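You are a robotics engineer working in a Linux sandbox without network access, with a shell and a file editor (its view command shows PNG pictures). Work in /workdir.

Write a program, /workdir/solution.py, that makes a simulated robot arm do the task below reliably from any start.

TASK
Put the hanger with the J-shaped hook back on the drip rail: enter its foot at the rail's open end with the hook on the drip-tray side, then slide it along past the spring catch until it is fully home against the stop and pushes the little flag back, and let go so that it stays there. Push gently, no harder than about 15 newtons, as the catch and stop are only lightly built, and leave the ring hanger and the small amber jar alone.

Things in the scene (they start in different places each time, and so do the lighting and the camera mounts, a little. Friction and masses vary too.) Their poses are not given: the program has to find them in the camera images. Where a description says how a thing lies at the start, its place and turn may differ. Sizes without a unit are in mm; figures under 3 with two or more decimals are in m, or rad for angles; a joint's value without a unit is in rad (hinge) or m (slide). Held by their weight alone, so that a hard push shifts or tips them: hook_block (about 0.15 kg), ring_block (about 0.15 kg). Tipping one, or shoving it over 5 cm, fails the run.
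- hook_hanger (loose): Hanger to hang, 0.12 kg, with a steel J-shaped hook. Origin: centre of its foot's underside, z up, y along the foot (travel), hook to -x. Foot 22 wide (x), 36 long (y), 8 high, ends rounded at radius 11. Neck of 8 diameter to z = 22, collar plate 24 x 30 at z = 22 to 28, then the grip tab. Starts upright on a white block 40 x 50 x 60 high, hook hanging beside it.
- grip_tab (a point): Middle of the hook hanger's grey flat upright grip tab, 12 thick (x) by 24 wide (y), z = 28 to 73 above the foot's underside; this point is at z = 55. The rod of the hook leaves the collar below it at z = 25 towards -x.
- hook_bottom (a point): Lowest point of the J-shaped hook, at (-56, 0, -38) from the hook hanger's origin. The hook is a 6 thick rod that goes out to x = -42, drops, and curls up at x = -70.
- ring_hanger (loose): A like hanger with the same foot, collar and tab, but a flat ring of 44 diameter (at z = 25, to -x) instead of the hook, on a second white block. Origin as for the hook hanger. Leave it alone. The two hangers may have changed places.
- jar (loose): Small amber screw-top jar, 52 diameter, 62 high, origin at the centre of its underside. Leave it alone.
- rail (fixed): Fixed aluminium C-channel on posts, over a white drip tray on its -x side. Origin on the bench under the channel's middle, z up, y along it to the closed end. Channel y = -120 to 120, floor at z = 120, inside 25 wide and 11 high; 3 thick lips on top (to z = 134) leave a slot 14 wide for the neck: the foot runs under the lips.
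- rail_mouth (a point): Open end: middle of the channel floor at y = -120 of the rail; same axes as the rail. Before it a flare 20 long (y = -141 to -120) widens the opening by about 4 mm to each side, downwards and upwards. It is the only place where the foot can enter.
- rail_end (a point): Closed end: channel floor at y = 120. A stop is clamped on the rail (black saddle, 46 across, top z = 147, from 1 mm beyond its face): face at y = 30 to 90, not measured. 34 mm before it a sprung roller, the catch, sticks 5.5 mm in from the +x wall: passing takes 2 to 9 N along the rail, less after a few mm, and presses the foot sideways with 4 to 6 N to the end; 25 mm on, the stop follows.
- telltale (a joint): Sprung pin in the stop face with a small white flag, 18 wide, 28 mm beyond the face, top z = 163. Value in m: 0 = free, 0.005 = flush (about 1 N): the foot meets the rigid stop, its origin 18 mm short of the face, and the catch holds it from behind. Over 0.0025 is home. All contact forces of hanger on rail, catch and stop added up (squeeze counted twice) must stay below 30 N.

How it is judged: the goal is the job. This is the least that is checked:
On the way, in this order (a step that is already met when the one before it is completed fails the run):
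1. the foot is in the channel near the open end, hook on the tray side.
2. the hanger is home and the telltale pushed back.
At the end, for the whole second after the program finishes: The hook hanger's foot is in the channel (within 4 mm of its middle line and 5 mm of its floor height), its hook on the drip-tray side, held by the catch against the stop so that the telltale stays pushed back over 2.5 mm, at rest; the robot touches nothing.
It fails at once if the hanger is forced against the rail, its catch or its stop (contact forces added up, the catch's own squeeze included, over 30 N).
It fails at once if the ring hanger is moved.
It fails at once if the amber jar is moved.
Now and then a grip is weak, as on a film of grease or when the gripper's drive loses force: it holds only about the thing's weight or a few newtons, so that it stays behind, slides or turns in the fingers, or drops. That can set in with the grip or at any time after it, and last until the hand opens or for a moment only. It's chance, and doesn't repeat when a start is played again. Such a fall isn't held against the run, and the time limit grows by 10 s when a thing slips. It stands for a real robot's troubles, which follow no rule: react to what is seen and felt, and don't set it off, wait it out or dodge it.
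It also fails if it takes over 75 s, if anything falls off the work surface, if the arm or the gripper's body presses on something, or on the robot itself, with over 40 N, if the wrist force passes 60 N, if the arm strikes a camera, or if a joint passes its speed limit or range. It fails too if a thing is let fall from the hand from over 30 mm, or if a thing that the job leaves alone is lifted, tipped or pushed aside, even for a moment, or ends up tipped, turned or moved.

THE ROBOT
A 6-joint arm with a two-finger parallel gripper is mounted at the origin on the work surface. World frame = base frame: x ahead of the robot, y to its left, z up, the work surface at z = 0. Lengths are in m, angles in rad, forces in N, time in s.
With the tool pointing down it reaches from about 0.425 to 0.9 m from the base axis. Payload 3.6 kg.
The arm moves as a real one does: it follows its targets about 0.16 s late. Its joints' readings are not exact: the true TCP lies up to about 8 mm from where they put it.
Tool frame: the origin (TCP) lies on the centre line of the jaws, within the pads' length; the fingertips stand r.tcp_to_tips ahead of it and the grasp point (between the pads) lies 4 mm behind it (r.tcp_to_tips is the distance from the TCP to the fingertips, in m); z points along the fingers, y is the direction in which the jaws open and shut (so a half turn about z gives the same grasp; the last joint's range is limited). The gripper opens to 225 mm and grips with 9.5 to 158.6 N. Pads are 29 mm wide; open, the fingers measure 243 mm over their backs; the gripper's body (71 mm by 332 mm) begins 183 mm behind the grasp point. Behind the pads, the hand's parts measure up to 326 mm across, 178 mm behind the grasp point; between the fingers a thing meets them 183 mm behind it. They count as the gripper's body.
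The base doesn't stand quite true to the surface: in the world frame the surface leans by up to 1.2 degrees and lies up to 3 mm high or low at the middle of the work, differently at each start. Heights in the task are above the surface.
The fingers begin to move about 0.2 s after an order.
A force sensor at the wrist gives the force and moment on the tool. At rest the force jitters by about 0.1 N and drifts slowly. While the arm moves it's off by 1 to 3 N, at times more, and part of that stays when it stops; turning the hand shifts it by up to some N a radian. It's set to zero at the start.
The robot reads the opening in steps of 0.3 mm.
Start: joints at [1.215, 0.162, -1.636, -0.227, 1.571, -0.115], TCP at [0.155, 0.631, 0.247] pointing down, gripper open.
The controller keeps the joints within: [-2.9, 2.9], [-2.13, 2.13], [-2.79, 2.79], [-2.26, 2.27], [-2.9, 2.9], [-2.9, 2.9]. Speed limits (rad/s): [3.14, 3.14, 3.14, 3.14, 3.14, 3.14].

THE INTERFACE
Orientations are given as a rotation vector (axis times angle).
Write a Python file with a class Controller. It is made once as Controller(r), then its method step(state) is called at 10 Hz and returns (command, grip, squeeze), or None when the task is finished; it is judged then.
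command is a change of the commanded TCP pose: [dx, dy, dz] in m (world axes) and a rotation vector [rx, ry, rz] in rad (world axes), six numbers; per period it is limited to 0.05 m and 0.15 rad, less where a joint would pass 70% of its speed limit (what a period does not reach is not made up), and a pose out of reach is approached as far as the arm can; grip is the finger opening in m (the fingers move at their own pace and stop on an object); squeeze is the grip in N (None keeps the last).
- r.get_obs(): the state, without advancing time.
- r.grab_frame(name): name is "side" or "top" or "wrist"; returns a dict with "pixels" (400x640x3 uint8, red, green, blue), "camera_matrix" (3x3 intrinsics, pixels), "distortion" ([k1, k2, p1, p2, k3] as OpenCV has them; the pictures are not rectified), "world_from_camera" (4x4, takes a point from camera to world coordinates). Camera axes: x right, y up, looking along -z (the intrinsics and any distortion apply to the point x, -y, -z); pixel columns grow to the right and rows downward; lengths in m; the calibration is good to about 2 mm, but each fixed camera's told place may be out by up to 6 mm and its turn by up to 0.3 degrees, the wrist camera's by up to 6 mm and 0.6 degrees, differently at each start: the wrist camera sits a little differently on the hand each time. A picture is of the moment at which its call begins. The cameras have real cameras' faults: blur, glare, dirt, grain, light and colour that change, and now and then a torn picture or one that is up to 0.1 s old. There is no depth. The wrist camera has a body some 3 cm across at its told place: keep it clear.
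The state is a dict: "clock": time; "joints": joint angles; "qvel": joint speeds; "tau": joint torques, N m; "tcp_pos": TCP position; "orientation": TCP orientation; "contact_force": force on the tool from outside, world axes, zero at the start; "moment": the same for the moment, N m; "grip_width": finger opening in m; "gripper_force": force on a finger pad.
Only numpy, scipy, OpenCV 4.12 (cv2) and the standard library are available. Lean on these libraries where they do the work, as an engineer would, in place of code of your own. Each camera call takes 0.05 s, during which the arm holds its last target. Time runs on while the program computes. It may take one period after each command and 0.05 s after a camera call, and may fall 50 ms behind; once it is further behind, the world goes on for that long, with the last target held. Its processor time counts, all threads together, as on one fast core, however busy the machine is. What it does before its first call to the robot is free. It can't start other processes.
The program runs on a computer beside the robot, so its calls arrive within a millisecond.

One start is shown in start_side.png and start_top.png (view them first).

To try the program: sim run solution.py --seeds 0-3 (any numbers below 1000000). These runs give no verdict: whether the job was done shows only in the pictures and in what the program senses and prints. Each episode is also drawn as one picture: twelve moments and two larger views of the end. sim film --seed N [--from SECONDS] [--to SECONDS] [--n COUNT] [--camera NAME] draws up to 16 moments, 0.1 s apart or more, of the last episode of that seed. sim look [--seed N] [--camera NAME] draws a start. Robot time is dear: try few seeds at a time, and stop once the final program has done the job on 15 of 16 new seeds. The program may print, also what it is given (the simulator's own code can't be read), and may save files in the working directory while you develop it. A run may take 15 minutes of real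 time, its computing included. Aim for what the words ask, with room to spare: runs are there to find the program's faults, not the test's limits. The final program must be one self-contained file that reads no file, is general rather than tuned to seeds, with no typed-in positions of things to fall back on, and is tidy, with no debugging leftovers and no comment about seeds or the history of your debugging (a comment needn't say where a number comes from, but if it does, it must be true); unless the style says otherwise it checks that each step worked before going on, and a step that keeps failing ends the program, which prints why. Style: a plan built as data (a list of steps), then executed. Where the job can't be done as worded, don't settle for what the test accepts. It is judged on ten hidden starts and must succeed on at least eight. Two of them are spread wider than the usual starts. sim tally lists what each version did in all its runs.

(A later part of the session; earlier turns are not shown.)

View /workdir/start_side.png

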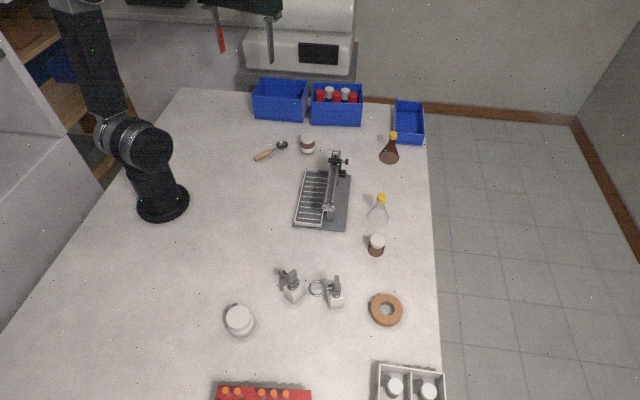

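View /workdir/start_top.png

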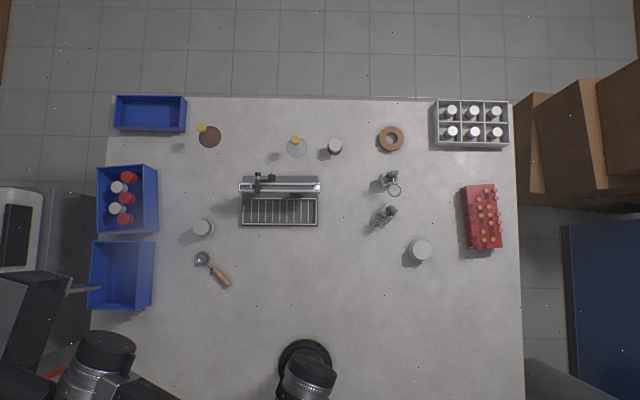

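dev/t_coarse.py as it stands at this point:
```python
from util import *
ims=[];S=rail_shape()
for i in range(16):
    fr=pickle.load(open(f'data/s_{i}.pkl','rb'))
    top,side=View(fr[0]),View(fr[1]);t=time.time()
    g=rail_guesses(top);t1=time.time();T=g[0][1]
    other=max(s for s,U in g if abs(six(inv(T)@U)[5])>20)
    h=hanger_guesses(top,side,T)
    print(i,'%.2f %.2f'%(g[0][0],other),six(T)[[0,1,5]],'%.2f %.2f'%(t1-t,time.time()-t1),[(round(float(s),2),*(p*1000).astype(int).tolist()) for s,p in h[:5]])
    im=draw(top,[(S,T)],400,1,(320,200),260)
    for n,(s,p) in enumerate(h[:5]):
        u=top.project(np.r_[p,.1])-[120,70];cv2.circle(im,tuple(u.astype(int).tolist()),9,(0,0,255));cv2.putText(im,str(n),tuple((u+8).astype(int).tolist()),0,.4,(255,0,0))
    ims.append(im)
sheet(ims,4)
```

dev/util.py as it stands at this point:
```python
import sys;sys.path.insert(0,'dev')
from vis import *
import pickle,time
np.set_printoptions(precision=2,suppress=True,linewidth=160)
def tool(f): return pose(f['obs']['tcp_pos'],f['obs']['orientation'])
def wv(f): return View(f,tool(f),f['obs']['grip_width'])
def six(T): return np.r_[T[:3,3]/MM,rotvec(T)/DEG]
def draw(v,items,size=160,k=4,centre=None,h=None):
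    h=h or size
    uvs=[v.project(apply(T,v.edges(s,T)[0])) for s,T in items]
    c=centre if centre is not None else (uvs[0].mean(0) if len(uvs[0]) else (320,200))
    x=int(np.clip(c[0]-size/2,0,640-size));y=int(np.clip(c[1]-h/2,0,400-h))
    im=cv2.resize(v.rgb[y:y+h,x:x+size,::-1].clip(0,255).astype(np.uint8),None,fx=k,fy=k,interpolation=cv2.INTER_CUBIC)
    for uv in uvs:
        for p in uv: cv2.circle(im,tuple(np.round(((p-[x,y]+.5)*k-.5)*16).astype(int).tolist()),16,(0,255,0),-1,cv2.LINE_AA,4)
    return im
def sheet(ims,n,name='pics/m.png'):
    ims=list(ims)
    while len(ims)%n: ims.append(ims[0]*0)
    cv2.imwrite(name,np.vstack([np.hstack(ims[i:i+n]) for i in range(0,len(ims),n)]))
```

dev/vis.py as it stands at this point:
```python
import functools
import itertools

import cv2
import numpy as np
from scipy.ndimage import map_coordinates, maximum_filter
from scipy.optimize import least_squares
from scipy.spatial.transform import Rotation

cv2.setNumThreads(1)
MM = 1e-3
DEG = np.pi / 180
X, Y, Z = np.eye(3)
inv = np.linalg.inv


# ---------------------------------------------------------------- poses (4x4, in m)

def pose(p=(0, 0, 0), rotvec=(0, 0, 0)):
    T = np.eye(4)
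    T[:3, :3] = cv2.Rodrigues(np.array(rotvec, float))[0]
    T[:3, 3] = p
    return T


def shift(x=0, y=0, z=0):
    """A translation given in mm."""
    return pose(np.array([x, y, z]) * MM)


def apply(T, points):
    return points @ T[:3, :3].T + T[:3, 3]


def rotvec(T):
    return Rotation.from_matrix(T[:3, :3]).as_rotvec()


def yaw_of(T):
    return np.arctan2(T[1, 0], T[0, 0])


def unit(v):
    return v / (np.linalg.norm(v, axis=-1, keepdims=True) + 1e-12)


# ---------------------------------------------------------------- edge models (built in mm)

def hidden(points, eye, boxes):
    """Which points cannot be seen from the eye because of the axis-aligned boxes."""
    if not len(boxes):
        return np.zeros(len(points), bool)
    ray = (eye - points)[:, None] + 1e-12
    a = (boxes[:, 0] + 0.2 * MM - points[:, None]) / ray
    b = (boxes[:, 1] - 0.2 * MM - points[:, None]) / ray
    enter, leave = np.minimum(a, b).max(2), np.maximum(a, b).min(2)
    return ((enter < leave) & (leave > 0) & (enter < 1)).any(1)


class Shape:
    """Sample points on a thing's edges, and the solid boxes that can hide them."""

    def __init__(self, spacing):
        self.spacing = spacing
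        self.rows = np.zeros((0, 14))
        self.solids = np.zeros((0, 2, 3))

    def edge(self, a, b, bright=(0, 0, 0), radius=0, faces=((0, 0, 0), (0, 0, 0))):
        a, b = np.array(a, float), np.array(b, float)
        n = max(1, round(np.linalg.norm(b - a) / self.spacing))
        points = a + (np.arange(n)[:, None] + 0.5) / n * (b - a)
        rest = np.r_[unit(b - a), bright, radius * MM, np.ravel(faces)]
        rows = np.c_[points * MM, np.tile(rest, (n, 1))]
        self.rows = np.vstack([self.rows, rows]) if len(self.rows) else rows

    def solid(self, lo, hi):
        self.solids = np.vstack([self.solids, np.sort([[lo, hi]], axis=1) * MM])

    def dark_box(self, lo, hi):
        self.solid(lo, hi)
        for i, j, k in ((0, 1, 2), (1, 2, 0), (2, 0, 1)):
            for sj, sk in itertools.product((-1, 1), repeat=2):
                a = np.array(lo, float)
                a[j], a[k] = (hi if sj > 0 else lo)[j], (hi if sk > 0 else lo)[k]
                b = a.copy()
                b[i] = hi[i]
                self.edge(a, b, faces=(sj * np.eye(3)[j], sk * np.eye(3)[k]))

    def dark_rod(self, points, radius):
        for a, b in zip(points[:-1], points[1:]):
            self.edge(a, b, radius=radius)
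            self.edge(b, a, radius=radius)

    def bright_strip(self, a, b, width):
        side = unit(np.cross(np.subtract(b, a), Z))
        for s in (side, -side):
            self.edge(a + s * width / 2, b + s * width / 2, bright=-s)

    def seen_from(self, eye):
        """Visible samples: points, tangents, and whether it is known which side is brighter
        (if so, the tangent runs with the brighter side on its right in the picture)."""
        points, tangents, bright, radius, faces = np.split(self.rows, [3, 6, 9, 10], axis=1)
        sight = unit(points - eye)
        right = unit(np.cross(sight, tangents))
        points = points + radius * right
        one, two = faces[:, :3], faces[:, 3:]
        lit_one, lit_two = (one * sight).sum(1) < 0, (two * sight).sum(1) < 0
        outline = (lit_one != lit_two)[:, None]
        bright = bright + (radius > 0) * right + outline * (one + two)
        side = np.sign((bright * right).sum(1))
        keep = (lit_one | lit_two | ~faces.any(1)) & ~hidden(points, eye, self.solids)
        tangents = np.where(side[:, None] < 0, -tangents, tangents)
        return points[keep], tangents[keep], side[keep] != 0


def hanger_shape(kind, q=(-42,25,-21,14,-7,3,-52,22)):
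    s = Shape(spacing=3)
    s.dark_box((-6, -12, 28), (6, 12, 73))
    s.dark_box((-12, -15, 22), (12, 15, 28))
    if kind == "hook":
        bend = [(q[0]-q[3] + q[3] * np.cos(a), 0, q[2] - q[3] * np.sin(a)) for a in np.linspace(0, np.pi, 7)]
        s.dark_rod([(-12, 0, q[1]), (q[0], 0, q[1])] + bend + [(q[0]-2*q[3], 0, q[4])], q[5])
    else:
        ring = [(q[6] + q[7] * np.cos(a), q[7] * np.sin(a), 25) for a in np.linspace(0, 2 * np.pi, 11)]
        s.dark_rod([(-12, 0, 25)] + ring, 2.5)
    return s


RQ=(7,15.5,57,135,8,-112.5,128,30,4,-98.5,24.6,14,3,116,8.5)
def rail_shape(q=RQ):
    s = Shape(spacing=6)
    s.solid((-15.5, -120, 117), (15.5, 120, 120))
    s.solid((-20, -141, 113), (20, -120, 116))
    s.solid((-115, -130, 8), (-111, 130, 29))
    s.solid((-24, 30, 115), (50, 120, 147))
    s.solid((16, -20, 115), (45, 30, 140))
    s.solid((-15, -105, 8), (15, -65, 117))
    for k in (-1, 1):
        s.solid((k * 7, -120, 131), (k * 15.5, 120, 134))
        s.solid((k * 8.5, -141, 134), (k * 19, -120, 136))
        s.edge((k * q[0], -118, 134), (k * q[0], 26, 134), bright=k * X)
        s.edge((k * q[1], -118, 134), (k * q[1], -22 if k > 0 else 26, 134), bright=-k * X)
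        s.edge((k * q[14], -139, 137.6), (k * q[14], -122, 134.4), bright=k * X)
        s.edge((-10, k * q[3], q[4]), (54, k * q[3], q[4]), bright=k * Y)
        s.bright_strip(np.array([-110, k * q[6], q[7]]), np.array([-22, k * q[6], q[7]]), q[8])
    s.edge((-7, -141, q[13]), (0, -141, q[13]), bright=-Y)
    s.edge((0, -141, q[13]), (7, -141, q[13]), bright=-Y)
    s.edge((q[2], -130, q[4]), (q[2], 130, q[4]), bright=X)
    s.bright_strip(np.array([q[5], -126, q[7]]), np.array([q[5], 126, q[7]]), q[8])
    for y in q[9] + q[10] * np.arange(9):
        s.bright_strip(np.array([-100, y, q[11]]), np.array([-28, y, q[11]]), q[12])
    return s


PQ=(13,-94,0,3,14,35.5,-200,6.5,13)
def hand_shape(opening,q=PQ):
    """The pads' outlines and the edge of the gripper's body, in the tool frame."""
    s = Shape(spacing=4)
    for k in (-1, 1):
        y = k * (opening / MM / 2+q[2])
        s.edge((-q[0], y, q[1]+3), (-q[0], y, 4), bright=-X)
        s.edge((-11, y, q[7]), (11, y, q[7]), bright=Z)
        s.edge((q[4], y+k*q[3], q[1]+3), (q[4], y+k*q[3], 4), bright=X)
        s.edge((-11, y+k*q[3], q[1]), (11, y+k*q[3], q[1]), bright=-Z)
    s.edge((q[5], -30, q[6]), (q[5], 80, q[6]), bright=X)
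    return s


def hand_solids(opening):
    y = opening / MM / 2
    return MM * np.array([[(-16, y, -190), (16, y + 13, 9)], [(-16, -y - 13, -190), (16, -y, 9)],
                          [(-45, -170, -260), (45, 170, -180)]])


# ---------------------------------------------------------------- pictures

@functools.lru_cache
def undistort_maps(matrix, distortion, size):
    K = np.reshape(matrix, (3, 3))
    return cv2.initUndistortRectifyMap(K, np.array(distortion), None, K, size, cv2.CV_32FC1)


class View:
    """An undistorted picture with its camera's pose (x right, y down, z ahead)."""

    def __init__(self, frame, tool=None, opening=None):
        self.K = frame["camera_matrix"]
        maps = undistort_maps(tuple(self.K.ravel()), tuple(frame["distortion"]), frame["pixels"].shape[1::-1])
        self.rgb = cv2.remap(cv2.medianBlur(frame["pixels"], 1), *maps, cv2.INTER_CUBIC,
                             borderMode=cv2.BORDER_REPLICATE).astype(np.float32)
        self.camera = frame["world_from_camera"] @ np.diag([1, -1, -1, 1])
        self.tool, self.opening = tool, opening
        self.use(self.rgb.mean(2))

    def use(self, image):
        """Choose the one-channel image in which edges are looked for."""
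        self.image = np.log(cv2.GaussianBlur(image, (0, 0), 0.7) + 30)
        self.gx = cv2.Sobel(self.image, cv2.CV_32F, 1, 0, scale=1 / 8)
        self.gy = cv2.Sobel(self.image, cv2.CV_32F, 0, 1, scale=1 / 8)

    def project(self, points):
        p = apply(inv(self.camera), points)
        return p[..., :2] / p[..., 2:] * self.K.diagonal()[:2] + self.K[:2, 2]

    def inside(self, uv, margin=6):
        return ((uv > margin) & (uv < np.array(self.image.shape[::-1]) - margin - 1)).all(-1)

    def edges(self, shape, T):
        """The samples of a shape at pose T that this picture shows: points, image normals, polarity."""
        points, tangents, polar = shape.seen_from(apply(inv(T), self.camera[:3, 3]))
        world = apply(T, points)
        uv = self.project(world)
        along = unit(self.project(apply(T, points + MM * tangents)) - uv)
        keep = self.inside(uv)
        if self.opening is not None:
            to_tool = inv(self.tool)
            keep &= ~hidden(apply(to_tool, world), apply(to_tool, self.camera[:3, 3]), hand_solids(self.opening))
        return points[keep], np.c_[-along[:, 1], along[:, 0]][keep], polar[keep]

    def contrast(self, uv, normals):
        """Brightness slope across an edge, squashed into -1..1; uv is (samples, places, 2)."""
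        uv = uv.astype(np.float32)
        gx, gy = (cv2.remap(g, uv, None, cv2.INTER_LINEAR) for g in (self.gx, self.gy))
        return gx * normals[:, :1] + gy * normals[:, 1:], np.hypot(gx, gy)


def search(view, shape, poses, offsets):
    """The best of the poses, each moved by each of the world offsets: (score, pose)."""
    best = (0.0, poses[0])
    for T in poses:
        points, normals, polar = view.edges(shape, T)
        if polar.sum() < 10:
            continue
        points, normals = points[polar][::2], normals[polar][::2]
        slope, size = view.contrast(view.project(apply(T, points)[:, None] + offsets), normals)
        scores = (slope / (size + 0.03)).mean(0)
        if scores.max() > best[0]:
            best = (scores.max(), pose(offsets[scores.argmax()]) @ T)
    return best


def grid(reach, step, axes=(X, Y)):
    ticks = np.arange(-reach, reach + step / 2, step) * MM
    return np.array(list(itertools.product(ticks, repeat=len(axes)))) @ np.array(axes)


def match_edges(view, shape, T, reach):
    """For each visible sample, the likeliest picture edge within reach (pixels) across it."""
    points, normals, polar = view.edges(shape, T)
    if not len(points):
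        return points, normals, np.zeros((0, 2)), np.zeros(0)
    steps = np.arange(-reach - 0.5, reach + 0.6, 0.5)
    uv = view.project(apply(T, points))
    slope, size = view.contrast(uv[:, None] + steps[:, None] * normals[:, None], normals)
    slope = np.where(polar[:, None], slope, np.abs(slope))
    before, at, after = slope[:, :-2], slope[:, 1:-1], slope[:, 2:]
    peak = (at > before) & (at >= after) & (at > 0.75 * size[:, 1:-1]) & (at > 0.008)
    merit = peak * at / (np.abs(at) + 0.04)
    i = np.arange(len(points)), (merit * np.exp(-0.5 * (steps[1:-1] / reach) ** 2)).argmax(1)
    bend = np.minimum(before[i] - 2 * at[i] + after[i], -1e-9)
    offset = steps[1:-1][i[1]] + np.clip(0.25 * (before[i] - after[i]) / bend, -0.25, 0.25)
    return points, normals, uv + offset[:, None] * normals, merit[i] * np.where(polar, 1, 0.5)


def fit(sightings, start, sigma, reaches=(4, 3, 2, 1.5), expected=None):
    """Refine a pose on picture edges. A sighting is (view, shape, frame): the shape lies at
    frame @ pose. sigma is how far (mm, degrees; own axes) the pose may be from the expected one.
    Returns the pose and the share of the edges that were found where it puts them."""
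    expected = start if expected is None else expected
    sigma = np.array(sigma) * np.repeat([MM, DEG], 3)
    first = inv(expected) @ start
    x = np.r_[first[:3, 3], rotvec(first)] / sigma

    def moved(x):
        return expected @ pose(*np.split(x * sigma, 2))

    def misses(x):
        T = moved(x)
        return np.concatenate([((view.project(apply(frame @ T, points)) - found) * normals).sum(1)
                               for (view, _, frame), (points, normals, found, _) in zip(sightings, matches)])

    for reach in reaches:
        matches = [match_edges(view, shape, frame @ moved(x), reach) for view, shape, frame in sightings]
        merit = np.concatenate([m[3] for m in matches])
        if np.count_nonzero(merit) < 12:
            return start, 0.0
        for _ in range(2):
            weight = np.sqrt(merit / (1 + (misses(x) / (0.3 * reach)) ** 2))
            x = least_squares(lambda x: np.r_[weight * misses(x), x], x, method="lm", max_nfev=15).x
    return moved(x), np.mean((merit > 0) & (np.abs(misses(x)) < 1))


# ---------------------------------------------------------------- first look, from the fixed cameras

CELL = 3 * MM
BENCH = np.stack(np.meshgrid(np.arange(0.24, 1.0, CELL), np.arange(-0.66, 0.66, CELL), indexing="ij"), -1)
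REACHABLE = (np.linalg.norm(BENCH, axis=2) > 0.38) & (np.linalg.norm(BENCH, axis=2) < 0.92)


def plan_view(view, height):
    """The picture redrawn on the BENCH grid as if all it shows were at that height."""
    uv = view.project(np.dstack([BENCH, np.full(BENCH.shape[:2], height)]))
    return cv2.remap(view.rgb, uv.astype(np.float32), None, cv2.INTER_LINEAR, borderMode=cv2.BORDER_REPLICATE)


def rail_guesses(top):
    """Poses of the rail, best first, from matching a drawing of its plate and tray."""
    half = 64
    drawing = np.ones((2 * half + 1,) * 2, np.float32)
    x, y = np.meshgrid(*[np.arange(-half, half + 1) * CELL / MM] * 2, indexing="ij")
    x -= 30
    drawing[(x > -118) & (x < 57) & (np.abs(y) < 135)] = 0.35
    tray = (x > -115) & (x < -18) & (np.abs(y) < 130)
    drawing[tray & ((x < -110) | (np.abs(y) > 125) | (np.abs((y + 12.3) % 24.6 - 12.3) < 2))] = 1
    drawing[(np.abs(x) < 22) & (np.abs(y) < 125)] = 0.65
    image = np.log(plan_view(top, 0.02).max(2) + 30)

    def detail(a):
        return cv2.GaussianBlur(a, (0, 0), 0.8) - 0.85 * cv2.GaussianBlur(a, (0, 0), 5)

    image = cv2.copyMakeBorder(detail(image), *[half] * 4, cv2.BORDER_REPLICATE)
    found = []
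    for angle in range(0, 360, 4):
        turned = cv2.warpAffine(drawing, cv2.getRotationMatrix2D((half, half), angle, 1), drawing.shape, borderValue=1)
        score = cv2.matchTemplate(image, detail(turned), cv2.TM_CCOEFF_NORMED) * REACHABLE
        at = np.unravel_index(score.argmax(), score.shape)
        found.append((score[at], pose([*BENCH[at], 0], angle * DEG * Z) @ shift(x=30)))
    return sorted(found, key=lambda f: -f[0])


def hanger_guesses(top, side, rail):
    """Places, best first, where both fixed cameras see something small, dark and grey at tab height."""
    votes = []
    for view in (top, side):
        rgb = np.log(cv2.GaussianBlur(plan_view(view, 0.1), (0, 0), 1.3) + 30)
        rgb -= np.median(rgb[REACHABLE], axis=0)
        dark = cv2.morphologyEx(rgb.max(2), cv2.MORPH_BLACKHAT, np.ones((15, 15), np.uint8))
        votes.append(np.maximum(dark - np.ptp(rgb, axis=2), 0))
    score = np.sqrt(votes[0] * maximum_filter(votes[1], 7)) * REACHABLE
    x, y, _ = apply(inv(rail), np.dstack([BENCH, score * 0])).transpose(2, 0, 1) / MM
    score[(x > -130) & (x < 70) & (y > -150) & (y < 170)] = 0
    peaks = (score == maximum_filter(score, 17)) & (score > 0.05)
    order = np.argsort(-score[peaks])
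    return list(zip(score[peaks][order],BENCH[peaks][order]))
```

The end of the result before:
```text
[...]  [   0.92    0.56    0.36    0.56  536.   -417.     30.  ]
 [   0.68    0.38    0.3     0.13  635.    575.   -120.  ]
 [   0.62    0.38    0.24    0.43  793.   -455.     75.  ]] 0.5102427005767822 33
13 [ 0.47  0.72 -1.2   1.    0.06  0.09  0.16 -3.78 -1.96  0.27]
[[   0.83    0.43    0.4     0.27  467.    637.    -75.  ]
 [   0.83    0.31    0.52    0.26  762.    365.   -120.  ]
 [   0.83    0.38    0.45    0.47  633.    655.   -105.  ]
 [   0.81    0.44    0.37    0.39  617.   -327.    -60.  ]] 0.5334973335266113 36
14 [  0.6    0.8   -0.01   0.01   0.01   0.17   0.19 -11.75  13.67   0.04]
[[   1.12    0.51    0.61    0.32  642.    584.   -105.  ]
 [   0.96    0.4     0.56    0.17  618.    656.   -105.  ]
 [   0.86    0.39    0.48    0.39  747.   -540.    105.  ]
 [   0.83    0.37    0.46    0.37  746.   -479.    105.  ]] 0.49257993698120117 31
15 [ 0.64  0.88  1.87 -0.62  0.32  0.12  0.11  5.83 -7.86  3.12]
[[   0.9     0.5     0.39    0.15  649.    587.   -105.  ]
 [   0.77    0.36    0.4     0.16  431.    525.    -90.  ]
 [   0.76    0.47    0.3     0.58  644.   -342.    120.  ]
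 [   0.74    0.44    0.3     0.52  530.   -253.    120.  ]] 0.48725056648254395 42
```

```bash
cd /workdir; python3 - <<'E'
s=open('dev/vis.py').read()
i=s.index('def hanger_guesses')
s=s[:i]+'''def hanger_guesses(top, side, rail):
    """Places, best first, where both fixed cameras see a small dark grey thing at tab height
    with bare bench around it."""
    x, y, _ = apply(inv(rail), np.dstack([BENCH, 0 * REACHABLE])).transpose(2, 0, 1) / MM
    on_rail = (x > -125) & (x < 65) & (y > -150) & (y < 170)
    votes = []
    for view in (top, side):
        rgb = np.log(cv2.GaussianBlur(plan_view(view, 0.1), (0, 0), 1.3) + 30)
        rgb -= np.median(rgb[REACHABLE], axis=0)
        colour = np.ptp(rgb, axis=2)
        dark = cv2.morphologyEx(rgb.max(2), cv2.MORPH_BLACKHAT, np.ones((15, 15), np.uint8))
        clutter = ((colour > 0.15) | (dark > 0.2)) & ~on_rail
        bare = 1 - cv2.blur(clutter.astype(np.float32), (45, 45))
        votes.append(np.maximum(dark - 2 * colour, 0) * bare ** 3)
    score = np.sqrt(votes[0] * maximum_filter(votes[1], 7)) * (REACHABLE & ~on_rail)
    peaks = (score == maximum_filter(score, 13)) & (score > 0.04)
    order = np.argsort(-score[peaks])
    return list(zip(score[peaks][order],BENCH[peaks][order]))
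'''
open('dev/vis.py','w').write(s)
E
OMP_NUM_THREADS=1 python3 dev/t_coarse.py | cut -d']' -f2-
```

```text
 0.31 0.06 [(0.3, 537, -167), (0.24, 594, -296), (0.22, 612, -323), (0.19, 573, -251), (0.19, 780, -473)]
 0.30 0.06 [(0.41, 639, -227), (0.39, 498, -203), (0.21, 786, -467), (0.21, 498, -80), (0.17, 819, 324)]
 0.30 0.05 [(0.34, 555, -254), (0.26, 594, -335), (0.2, 378, 249), (0.18, 435, -41), (0.15, 390, -410)]
 0.30 0.05 [(0.33, 441, -191), (0.33, 432, -167), (0.26, 627, -266), (0.21, 777, -479), (0.1, 498, 324)]
 0.30 0.06 [(0.16, 699, 57), (0.15, 813, 297), (0.15, 555, -149), (0.14, 777, -491), (0.12, 627, -149)]
 0.30 0.06 [(0.29, 411, -257), (0.28, 639, -314), (0.18, 609, 9), (0.17, 597, 54), (0.16, 774, -485)]
 0.31 0.05 [(0.32, 423, -149), (0.25, 459, -248), (0.19, 351, 330), (0.15, 426, -248), (0.14, 378, 393)]
 0.33 0.05 [(0.27, 483, -209), (0.24, 456, -206), (0.23, 576, -317), (0.23, 783, -476), (0.14, 513, 381)]
 0.32 0.06 [(0.3, 630, -356), (0.28, 777, -491), (0.26, 429, -278), (0.15, 462, -350), (0.11, 576, -344)]
 0.33 0.06 [(0.3, 651, -332), (0.24, 777, -488), (0.2, 462, 378), (0.18, 771, 315), (0.17, 756, -152)]
 0.33 0.06 [(0.3, 627, -257), (0.27, 501, -200), (0.19, 471, -419), (0.19, 483, 321), (0.18, 753, -137)]
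 0.39 0.06 [(0.23, 588, -344), (0.21, 576, -257), (0.17, 774, -491), (0.09, 819, 354), (0.08, 768, 12)]
 0.37 0.07 [(0.37, 534, -404), (0.3, 426, -170), (0.18, 777, -491), (0.16, 738, -86), (0.11, 435, -341)]
 0.36 0.06 [(0.36, 501, -170), (0.28, 627, -332), (0.25, 468, 336), (0.18, 588, -11), (0.18, 786, -470)]
 0.38 0.06 [(0.23, 549, -245), (0.19, 489, -176), (0.18, 516, -218), (0.17, 411, 198), (0.16, 750, -500)]
 0.37 0.06 [(0.39, 648, -350), (0.31, 528, -257), (0.16, 753, -497), (0.16, 753, -527), (0.16, 774, -494)]
```

```bash
cd /workdir; cat > dev/t.py <<'E'
from util import *
ims=[]
for i in (4,9,14):
    fr=pickle.load(open(f'data/s_{i}.pkl','rb'))
    for f in fr[:2]:
        ims.append(cv2.resize(plan_view(View(f),.1)[50:190,70:250,::-1].clip(0,255).astype(np.uint8),None,fx=3.5,fy=3.5,interpolation=cv2.INTER_CUBIC))
sheet(ims,2)
E
python3 dev/t.py
```

View /workdir/pics/m.png

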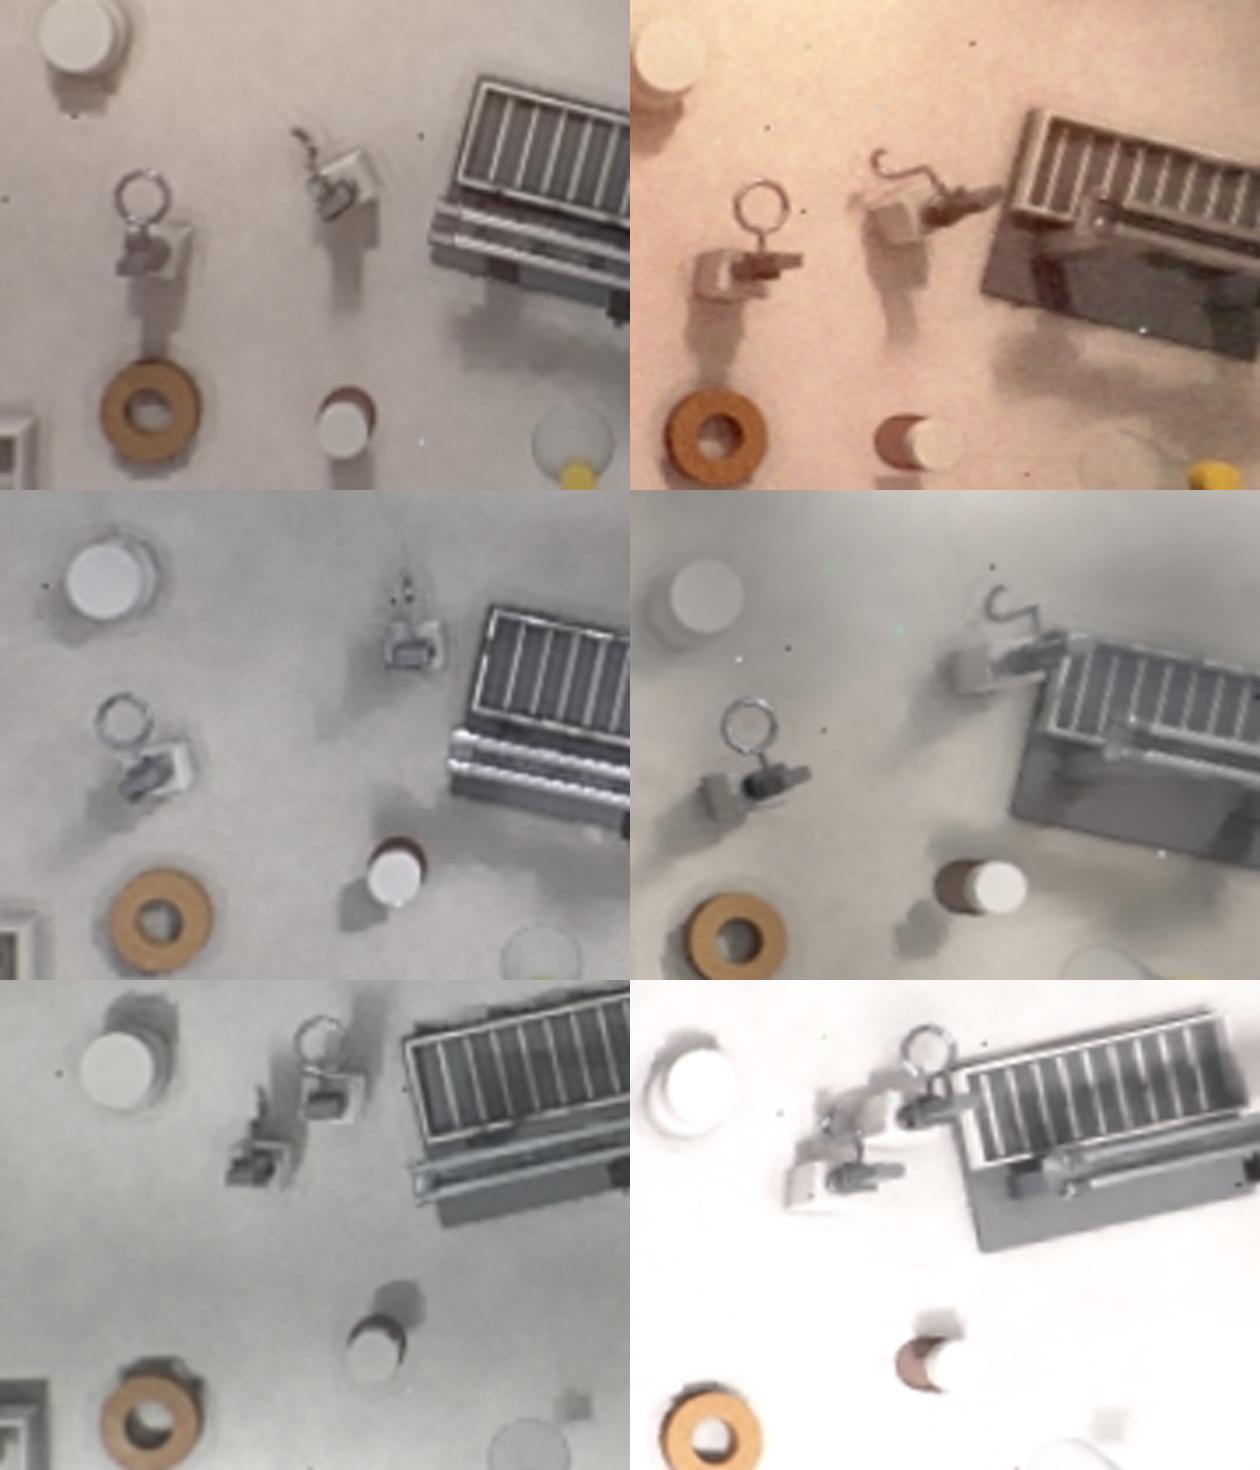

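```bash
cd /workdir; python3 - <<'E'
s=open('dev/vis.py').read()
i=s.index('def hanger_guesses')
s=s[:i]+'''def hanger_guesses(top, side, rail):
    """Poses of the hook hanger, likeliest first: small dark grey things with bare bench around
    them in the top picture, ranked by how well the hanger's outline fits there from the side."""
    x, y, _ = apply(inv(rail), np.dstack([BENCH, 0 * REACHABLE])).transpose(2, 0, 1) / MM
    on_rail = (x > -125) & (x < 65) & (y > -150) & (y < 170)
    rgb = cv2.GaussianBlur(plan_view(top, 0.11), (0, 0), 1.3)
    rgb = np.log(rgb / np.median(rgb[REACHABLE], axis=0) + 0.2)
    colour = np.ptp(rgb, axis=2)
    dark = cv2.morphologyEx(rgb.max(2), cv2.MORPH_BLACKHAT, np.ones((13, 13), np.uint8))
    bare = 1 - cv2.blur((((colour > 0.15) | (dark > 0.2)) & ~on_rail).astype(np.float32), (45, 45))
    vote = np.maximum(dark - colour, 0) * bare ** 3 * (REACHABLE & ~on_rail)
    peaks = (vote == maximum_filter(vote, 13)) & (vote > 0.03)
    found = []
    for i in np.argsort(-vote[peaks])[:12]:
        poses = [pose([*BENCH[peaks][i], 0.06], a * DEG * Z) for a in range(0, 360, 12)]
        score, T = search(side, HOOK, poses, grid(21, 3))
        found.append((score ** 2 * np.sqrt(vote[peaks][i]), T))
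    return sorted(found, key=lambda f: -f[0])
HOOK=hanger_shape('hook')
'''
open('dev/vis.py','w').write(s)
E
cat > dev/t_coarse.py <<'E'
from util import *
for i in range(16):
    fr=pickle.load(open(f'data/s_{i}.pkl','rb'))
    top,side=View(fr[0]),View(fr[1]);t=time.time()
    g=rail_guesses(top);t1=time.time();T=g[0][1]
    h=hanger_guesses(top,side,T)
    print(i,'%.2f'%(time.time()-t1),[(round(float(s),2),*six(p)[[0,1,5]].astype(int).tolist()) for s,p in h[:4]])
E
OMP_NUM_THREADS=1 python3 dev/t_coarse.py
```

```text
0 0.88 [(0.22, 537, -173, 0), (0.1, 756, 372, -107), (0.08, 606, -308, -72), (0.07, 813, -434, -120)]
1 0.85 [(0.31, 648, -224, 0), (0.25, 513, -212, -72), (0.21, 807, 318, -107), (0.08, 780, 255, -84)]
2 0.86 [(0.25, 570, -254, 12), (0.11, 603, -353, -60), (0.07, 426, 387, -96), (0.07, 426, 378, -72)]
3 0.84 [(0.21, 441, -209, -72), (0.19, 639, -275, 12), (0.07, 768, -446, 119), (0.07, 435, -185, -60)]
4 0.82 [(0.18, 564, -164, 36), (0.17, 804, 282, -84), (0.13, 615, -344, -84), (0.07, 792, -488, 84)]
5 0.82 [(0.12, 651, -323, -84), (0.11, 423, -275, -60), (0.06, 438, -365, -60), (0.05, 450, 357, -72)]
6 0.55 [(0.31, 438, -161, -60), (0.21, 471, -251, 12), (0.08, 432, -230, -72), (0.07, 783, -431, -107)]
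7 0.56 [(0.24, 480, -218, -72), (0.22, 477, -212, -72), (0.2, 576, -326, -72), (0.08, 795, -485, 84)]
8 0.69 [(0.16, 792, -491, 96), (0.15, 423, -293, -60), (0.12, 786, 291, -84), (0.1, 633, -371, -84)]
9 0.72 [(0.13, 642, -338, -72), (0.12, 642, -338, -72), (0.09, 792, -479, 96), (0.05, 669, -107, -96)]
10 0.68 [(0.19, 750, 285, -84), (0.17, 501, -200, -23), (0.15, 630, -275, -84), (0.07, 783, -440, 96)]
11 0.68 [(0.19, 582, -272, 12), (0.13, 819, 333, -84), (0.11, 600, -362, -72), (0.05, 789, -485, 96)]
12 0.76 [(0.16, 429, -188, -60), (0.1, 528, -410, 36), (0.09, 795, -479, 84), (0.05, 339, 435, -60)]
13 0.81 [(0.27, 498, -161, 12), (0.12, 618, -341, -84), (0.07, 768, -143, -84), (0.06, 765, 288, -107)]
14 0.68 [(0.07, 420, 21, 96), (0.07, 435, -44, 96), (0.07, 441, -68, 96), (0.06, 465, -143, -60)]
15 0.61 [(0.16, 543, -275, -72), (0.12, 657, -356, 48), (0.09, 810, 321, -84), (0.05, 417, 435, 132)]
```

```bash
cd /workdir; python3 - <<'E'
s=open('dev/vis.py').read()
i=s.index('def hanger_guesses')
s=s[:i]+'''def hanger_spots(top, rail):
    """Small dark grey things with bare bench around them: their votes and places, best first."""
    x, y, _ = apply(inv(rail), np.dstack([BENCH, 0 * REACHABLE])).transpose(2, 0, 1) / MM
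    on_rail = (x > -125) & (x < 65) & (y > -150) & (y < 170)
    rgb = cv2.GaussianBlur(plan_view(top, 0.11), (0, 0), 1.3)
    rgb = np.log(rgb / np.median(rgb[REACHABLE], axis=0) + 0.2)
    colour = np.ptp(rgb, axis=2)
    dark = cv2.morphologyEx(rgb.max(2), cv2.MORPH_BLACKHAT, np.ones((13, 13), np.uint8))
    bare = 1 - cv2.blur((((colour > 0.15) | (dark > 0.2)) & ~on_rail).astype(np.float32), (45, 45))
    vote = np.maximum(dark - colour, 0) * bare ** 3 * (REACHABLE & ~on_rail)
    peaks = (vote == maximum_filter(vote, 13)) & (vote > 0.02)
    order = np.argsort(-vote[peaks])[:20]
    return vote[peaks][order], BENCH[peaks][order]
HOOK=hanger_shape('hook');RING=hanger_shape('ring');RAIL=rail_shape()
'''
open('dev/vis.py','w').write(s)
E
cat > dev/gather.py <<'E'
import pickle
np.set_printoptions(precision=2,suppress=True,linewidth=160)
def six(T): return np.r_[T[:3,3]/MM,rotvec(T)/DEG]
DOWN=np.array([[0,1,0,0],[1,0,0,0],[0,0,-1,0],[0,0,0,1.]])
I4=np.eye(4)
class Controller:
    def __init__(s,r):
        s.r=r;s.o=r.get_obs();s.T=pose(s.o['tcp_pos'],s.o['orientation']);s.g=0.225;s.gen=s.run();s.fr=[];s.log=[];s.mount=I4
    def step(s,st):
        s.o=st;s.log.append((dict(st),s.T.copy()));return next(s.gen,None)
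    def send(s,T):
        c=np.r_[T[:3,3]-s.T[:3,3],rotvec(T@inv(s.T))];s.T=T;return c,s.g,50
    def move(s,T,v=0.4,w=1.1,wait=5):
        A=s.T;d=T[:3,3]-A[:3,3];rv=rotvec(T@inv(A))
        n=int(max(4,np.ceil(15*max(np.linalg.norm(d)/v,np.linalg.norm(rv)/w))))
        for i in range(1,n+1):
            u=i/n;u=u*u*(3-2*u);N=pose(rotvec=u*rv)@A;N[:3,3]=A[:3,3]+u*d
            yield s.send(N)
        for i in range(wait): yield s.send(s.T)
    def snap(s,tag,n='wrist'):
        o=s.r.get_obs();f=s.r.grab_frame(n);f['obs']=o;f['name']=n;f['tag']=tag;s.fr.append(f)
        if n!='wrist': return View(f)
        F=pose(o['tcp_pos'],o['orientation']);v=View(f,F,o['grip_width']);v.camera=F@inv(s.mount)@inv(F)@v.camera;return v
    def run(s):
        top=s.snap('top','top');name='%d'%(abs(top.camera[:3,3].sum())*1e6%1e5);print(name)
        try: yield from s.job(top)
        finally: pickle.dump((s.fr,s.log),open(f'data/g_{name}.pkl','wb'))
    def job(s,top):
        rail=rail_guesses(top)[0][1]
        sc,rail=search(top,RAIL,[rail@pose(rotvec=a*DEG*Z) for a in (-2,0,2)],grid(15,1.5))
        votes,spots=hanger_spots(top,rail)
        yield from s.move(rail@shift(0,-50,260)@DOWN)
        v=s.snap('rail');F=v.tool;sh=hand_shape(v.opening);v.opening=None;v.use(v.rgb[...,1:].mean(2))
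        sc,T=search(v,sh,[F@shift(z=z) for z in(-4,0,4)],grid(9,1,(F[:3,0],F[:3,1])))
        s.mount,q=fit([(v,sh,F)],inv(F)@T,(5,5,5,.6,.6,.6),(6,4,3,2,1.5),I4);print('mount',six(s.mount),q)
        v=s.snap('rail')
        sc,T=search(v,RAIL,[rail@shift(z=z)@pose(rotvec=a*DEG*Z) for a in (-2,0,2) for z in(-8,0,8)],grid(20,1.5))
        rail,q=fit([(v,RAIL,I4)],T,(10,10,10,1.5,1.5,3));print('rail',six(rail),sc,q)
        for p in ((-90,-30,230),(90,-60,230),(0,-10,220),(0,-165,210)):
            yield from s.move(rail@shift(*p)@DOWN);s.snap('rail')
        s.g=.13
        cover=(np.abs(spots[:,None]-spots)<(.2,.13)).all(2)*votes**2*(np.linalg.norm(spots,axis=1)<.8)
        w=cover[cover.sum(1).argmax()];c=w@spots/w.sum()
        yield from s.move(pose([*c,.26])@DOWN)
        v=s.snap('survey');res=[]
        for p in spots:
            if v.inside(v.project(np.r_[p,.1]),30):
                P=[pose([*p,.06],a*DEG*Z) for a in range(0,360,8)]
                a=search(v,HOOK,P,grid(21,2));b=search(v,RING,P,grid(21,2));print(p*1000,round(a[0],2),round(b[0],2),six(a[1])[[0,1,5]],six(b[1])[[0,1,5]]);res.append((a,b))
        ring=max((b for a,b in res),key=lambda x:x[0])[1]
        h=max((a for a,b in res if np.linalg.norm((a[1]-ring)[:3,3])>.03),key=lambda x:x[0])[1]
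        h,q=fit([(v,HOOK,I4)],h,(10,10,4,1,1,10));print('h',six(h),q);vs=[]
        for p in ((0,-70,120),(90,0,120),(-60,0,120),(0,0,100)):
            yield from s.move(h@shift(*p)@DOWN);v=s.snap('hanger');vs.append((v,HOOK,I4))
            sc,T=search(v,HOOK,[h],grid(8,1));T,q=fit([(v,HOOK,I4)],T,(10,10,4,1,1,10));print('h',six(T),sc,q)
            s.g=.06
        h,q=fit(vs,T,(10,10,6,1,1,10));print('hh',six(h),q)
        if q<.4: return
        yield from s.move(h@shift(0,0,42)@DOWN,v=.15);s.snap('pre')
        s.g=0
        for i in range(12): yield s.send(s.T)
        s.snap('held');print(s.o['grip_width'],s.o['gripper_force'],s.o['contact_force'])
        yield from s.move(shift(z=130)@s.T,v=.2);s.snap('held');print(s.o['contact_force'])
        yield from s.move(rail@shift(0,-166,121.5+42+70)@DOWN,v=.25);s.snap('held')
        yield from s.move(rail@shift(0,-166,121.5+42)@DOWN,v=.1);s.snap('held');s.snap('side','side');print(s.o['contact_force'])
        yield from s.move(rail@shift(0,-166,121.5+42+30)@DOWN,v=.1)
        yield from s.move(rail@shift(0,-80,121.5+42+30)@DOWN,v=.1,wait=8);s.snap('held');f0=s.o['contact_force']
        for i in range(90):
            yield s.send(shift(z=-1.5 if i<8 else -.25)@s.T)
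            if i>8 and s.o['contact_force'][2]-f0[2]>3: break
        for i in range(6): yield s.send(s.T)
        s.snap('touch')
        for o,T in s.log[-14:]: print('%.2f %.2f'%(apply(inv(rail),T[:3,3])[2]*1e3-176,apply(inv(rail),o['tcp_pos'])[2]*1e3-176),o['contact_force']-f0)
E
cat dev/vis.py dev/gather.py > dev/run_g.py; time sim run dev/run_g.py --seeds 1-4
```

```text
seed 1: ran (18.47 s, 2.17 s of it while the program computed)
  peaks (forces smoothed over 0.04 s; joint_speed as a share of its limit): {'wrist_N': 5.82, 'joint_speed': 0.36}
  printed:
    81978
    mount [-2.73 -1.63  2.89  0.19 -0.28 -0.2 ] 0.7702702702702703
    rail [469.07 172.52   7.81   0.73   0.48  15.89] 0.6103079322527944 0.777292576419214
    [ 432. -165.] 0.35 0.41 [ 439. -178.   16.] [ 435. -182.    0.]
    [ 441. -192.] 0.38 0.46 [ 438. -179.   16.] [ 434. -189.   -8.]
    [ 621. -264.] 0.39 0.33 [ 622. -247.  104.] [ 610. -253.   80.]
    [ 693. -117.] 0.31 0.17 [ 674. -130.  168.] [ 680. -114.  120.]
    [ 558. -261.] 0.35 0.26 [ 569. -260.  112.] [ 569. -258.  152.]
    [ 414. -330.] 0.48 0.48 [ 405. -321.  104.] [ 405. -321.  104.]
    [ 420. -387.] 0.36 0.58 [ 441. -378.  -48.] [ 433. -378.  -64.]
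    [ 747. -135.] 0.26 0.29 [ 740. -148.  -16.] [ 750. -148.  -32.]
    [ 366. -189.] 0.2 0.16 [ 359. -176.  160.] [ 387. -192.   88.]
    [ 363. -165.] 0.21 0.33 [ 358. -176.  160.] [ 344. -146.  136.]
    h [ 407.32 -320.93   59.82   -0.01    0.02  106.23] 0.2909090909090909
    h [ 416.06 -311.66   59.74    0.15   -0.12  104.39] 0.05349792537755944 0.16759776536312848
    h [ 404.41 -329.25   59.92   -0.02    0.04  104.71] 0.054185599500932935 0.17829457364341086
    h [ 415.68 -311.85   59.67   -0.04    0.01  106.44] 0.06307371798080773 0.12883435582822086
    h [ 409.9  -318.14   60.07   -0.05    0.09  106.34] 0.007157110228963332 0.14457831325301204
    hh [ 410.01 -320.25   59.2    -0.31    0.41  107.29] 0.11497730711043873
seed 2: ran (17.57 s, 1.68 s of it while the program computed)
  peaks (forces smoothed over 0.04 s; joint_speed as a share of its limit): {'wrist_N': 6.24, 'joint_speed': 0.34}
  printed:
    62644
    mount [-2.49  2.79  4.64 -0.22  0.23  0.12] 0.7364864864864865
    rail [541.91 120.69   4.8    1.16  -0.42 -13.82] 0.6706650631080634 0.8021052631578948
    [429. 393.] 0.36 0.22 [422. 394. -80.] [ 428.  386. -104.]
    [468. 387.] 0.2 0.13 [487. 406. -56.] [483. 402. -40.]
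    [375. 357.] 0.23 0.24 [366. 378.   0.] [368. 342. -72.]
    [342. 363.] 0.46 0.24 [337. 374.  40.] [335. 376.  40.]
    [780. 246.] 0.19 0.15 [791. 257. -72.] [773. 267. -88.]
    [429. 438.] 0.25 0.19 [ 418.  419. -120.] [ 440.  453. -112.]
    h [337.02 372.52  59.43   0.14   0.52  38.52] 0.49743589743589745
    h [327.54 365.46  58.72   0.15   0.84  40.16] 0.34010568482753245 0.5227272727272727
    h [337.16 374.46  59.66  -0.1    0.65  38.16] 0.046324477006722486 0.15458937198067632
    h [342.44 380.32  59.75   0.06   0.52  39.17] 0.0889095772016641 0.1267605633802817
    h [331.57 371.17  59.64  -0.12   0.73  38.71] 0.11507962891992397 0.1926605504587156
    hh [331.95 370.14  56.41  -1.12   0.3   38.63] 0.22071516646115907
seed 3: ran (19.38 s, 2.28 s of it while the program computed)
  peaks (forces smoothed over 0.04 s; joint_speed as a share of its limit): {'wrist_N': 5.89, 'joint_speed': 0.31}
  printed:
    43403
    mount [ 1.14  1.38 -1.07  0.28 -0.29 -0.04] 0.8108108108108109
    rail [501.67 171.83  -2.93   0.8   -1.34   3.26] 0.5630245901609784 0.7290322580645161
    [ 591. -336.] 0.41 0.28 [ 600. -327.  112.] [ 600. -315.  128.]
    [ 555. -252.] 0.34 0.23 [ 558. -273.  112.] [ 562. -241.   56.]
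    [ 366. -357.] 0.48 0.48 [ 377. -368.   80.] [ 377. -368.   80.]
    [ 528. -231.] 0.27 0.2 [ 539. -252.    8.] [ 541. -238.  104.]
    [ 753. -435.] 0.34 0.32 [ 732. -454. -152.] [ 738. -436. -168.]
    [ 393. -399.] 0.62 0.62 [ 388. -378.    0.] [ 388. -378.    8.]
    [ 711. -168.] 0.33 0.24 [ 692. -189. -168.] [ 706. -183.  -80.]
    [ 795. -456.] 0.39 0.55 [ 776. -455. -152.] [ 812. -477.  -32.]
    [ 564. -303.] 0.3 0.22 [ 577. -298.  120.] [ 579. -310.   48.]
    [ 747. -537.] 0.0 0.0 [ 747. -537.    0.] [ 747. -537.    0.]
    [ 537. -387.] 0.28 0.26 [ 552. -366. -112.] [ 554. -372.   96.]
    h [ 600.41 -326.14   59.68   -0.08   -0.21  114.43] 0.2440944881889764
    h [ 606.03 -322.04   59.58   -0.04   -0.21  113.19] 0.11516162915714219 0.16494845360824742
    h [ 592.87 -325.99   59.36   -0.35   -0.38  118.03] 0.2103650141616873 0.25146198830409355
    h [ 605.92 -320.69   59.07    0.21    0.02  118.7 ] 0.1395422067045791 0.16161616161616163
    h [ 592.97 -326.29   59.39    0.17   -0.47  114.59] 0.15710979703821337 0.23711340206185566
    hh [ 594.19 -334.78   52.34    0.24   -0.99  112.01] 0.23829201101928374
seed 4: ran (17.23 s, 1.03 s of it while the program computed)
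  peaks (forces smoothed over 0.04 s; joint_speed as a share of its limit): {'wrist_N': 5.82, 'joint_speed': 0.35}
  printed:
    72354
    mount [ 2.78  1.11  2.68 -0.1   0.45 -0.56] 0.831081081081081
    rail [605.71  62.13   1.69  -0.55   0.25 -14.09] 0.7395616789458348 0.8154506437768241
    [375. 300.] 0.2 0.27 [372. 321.   8.] [374. 297. -88.]
    [492. 390.] 0.22 0.13 [479. 369. -56.] [495. 393. -48.]
    [360. 327.] 0.44 0.27 [353. 334.  40.] [ 339.  310. -128.]
    h [354.21 332.9   59.55  -0.49   0.12  38.68] 0.4238095238095238
    h [356.55 334.34  60.67  -1.32  -0.54  38.13] 0.41438532603846134 0.44387755102040816
    h [361.68 339.81  60.22  -0.73   0.3   38.71] 0.08938504563243607 0.17326732673267325
    h [350.05 330.87  58.94  -0.43   0.09  39.57] 0.1643199485446195 0.2094240837696335
    h [346.04 340.38  59.02  -0.73   0.17  36.81] 0.19011157663023048 0.22727272727272727
    hh [345.58 339.76  57.76  -0.43   0.71  37.06] 0.18906064209274673
seed 1 drawn, picture: /workdir/pics/film_23_1.png
seed 2 drawn, picture: /workdir/pics/film_23_2.png
seed 3 drawn, picture: /workdir/pics/film_23_3.png
seed 4 drawn, picture: /workdir/pics/film_23_4.png
4 run

real	0m24.371s
user	0m0.028s
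sys	0m0.005s
```

```bash
cd /workdir; cat > dev/t.py <<'E'
from util import *
ims=[]
for n in (81978,43403,62644):
    fr,log=pickle.load(open(f'data/g_{n}.pkl','rb'))
    ims+=[fr[i]['pixels'][...,::-1] for i in (2,6,7)]
sheet(ims,3)
for i in range(16):
    fr=pickle.load(open(f'data/s_{i}.pkl','rb'));top=View(fr[0]);T=rail_guesses(top)[0][1]
    v,p=hanger_spots(top,T);print(i,[(round(float(a),2),*(b*1000).astype(int).tolist()) for a,b in zip(v[:6],p)])
E
python3 dev/t.py
```

View /workdir/pics/m.png

```text
0 [(0.29, 792, -452), (0.26, 345, 375), (0.26, 591, -287), (0.25, 534, -161), (0.24, 468, -419), (0.24, 693, -155)]
1 [(0.47, 429, 393), (0.41, 468, 387), (0.41, 636, -227), (0.35, 375, 357), (0.34, 498, -203), (0.34, 696, -137)]
2 [(0.42, 591, -335), (0.31, 333, 348), (0.3, 555, -251), (0.29, 366, -356), (0.25, 423, 390), (0.24, 390, 45)]
3 [(0.33, 432, -164), (0.29, 441, -191), (0.28, 339, 372), (0.28, 771, -455), (0.26, 621, -263), (0.26, 444, 342)]
4 [(0.3, 375, 300), (0.29, 492, 390), (0.27, 771, -467), (0.26, 360, 327), (0.25, 768, -491), (0.22, 744, -131)]
5 [(0.38, 804, -443), (0.34, 405, 387), (0.27, 390, 312), (0.26, 678, -140), (0.25, 441, -353), (0.25, 429, 378)]
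6 [(0.45, 423, -149), (0.4, 459, -248), (0.37, 381, 402), (0.36, 351, 324), (0.31, 723, -149), (0.27, 405, -374)]
7 [(0.46, 483, 384), (0.34, 780, -473), (0.31, 483, -206), (0.3, 435, -386), (0.29, 369, 363), (0.28, 456, -206)]
8 [(0.32, 345, 288), (0.28, 429, -272), (0.27, 621, -356), (0.27, 777, -491), (0.27, 462, 366), (0.23, 429, 360)]
9 [(0.31, 456, 372), (0.26, 792, -449), (0.24, 774, -485), (0.24, 501, -14), (0.23, 690, -116), (0.23, 363, 351)]
10 [(0.32, 459, 336), (0.26, 696, -83), (0.26, 801, -449), (0.23, 501, -197), (0.23, 396, 321), (0.22, 450, -167)]
11 [(0.3, 585, -341), (0.29, 768, -473), (0.28, 426, 330), (0.25, 441, -329), (0.25, 336, 306), (0.24, 573, -254)]
12 [(0.48, 534, -401), (0.4, 426, -167), (0.32, 513, -359), (0.32, 738, -53), (0.28, 390, -305), (0.26, 777, -488)]
13 [(0.39, 501, -167), (0.37, 351, 348), (0.36, 429, 345), (0.32, 471, 336), (0.32, 801, -446), (0.3, 321, 351)]
14 [(0.37, 681, -116), (0.34, 375, 294), (0.31, 486, -164), (0.31, 552, -221), (0.3, 426, 357), (0.28, 387, 108)]
15 [(0.44, 528, -254), (0.42, 636, -341), (0.33, 702, -86), (0.32, 336, 327), (0.31, 393, -302), (0.31, 432, 414)]
```

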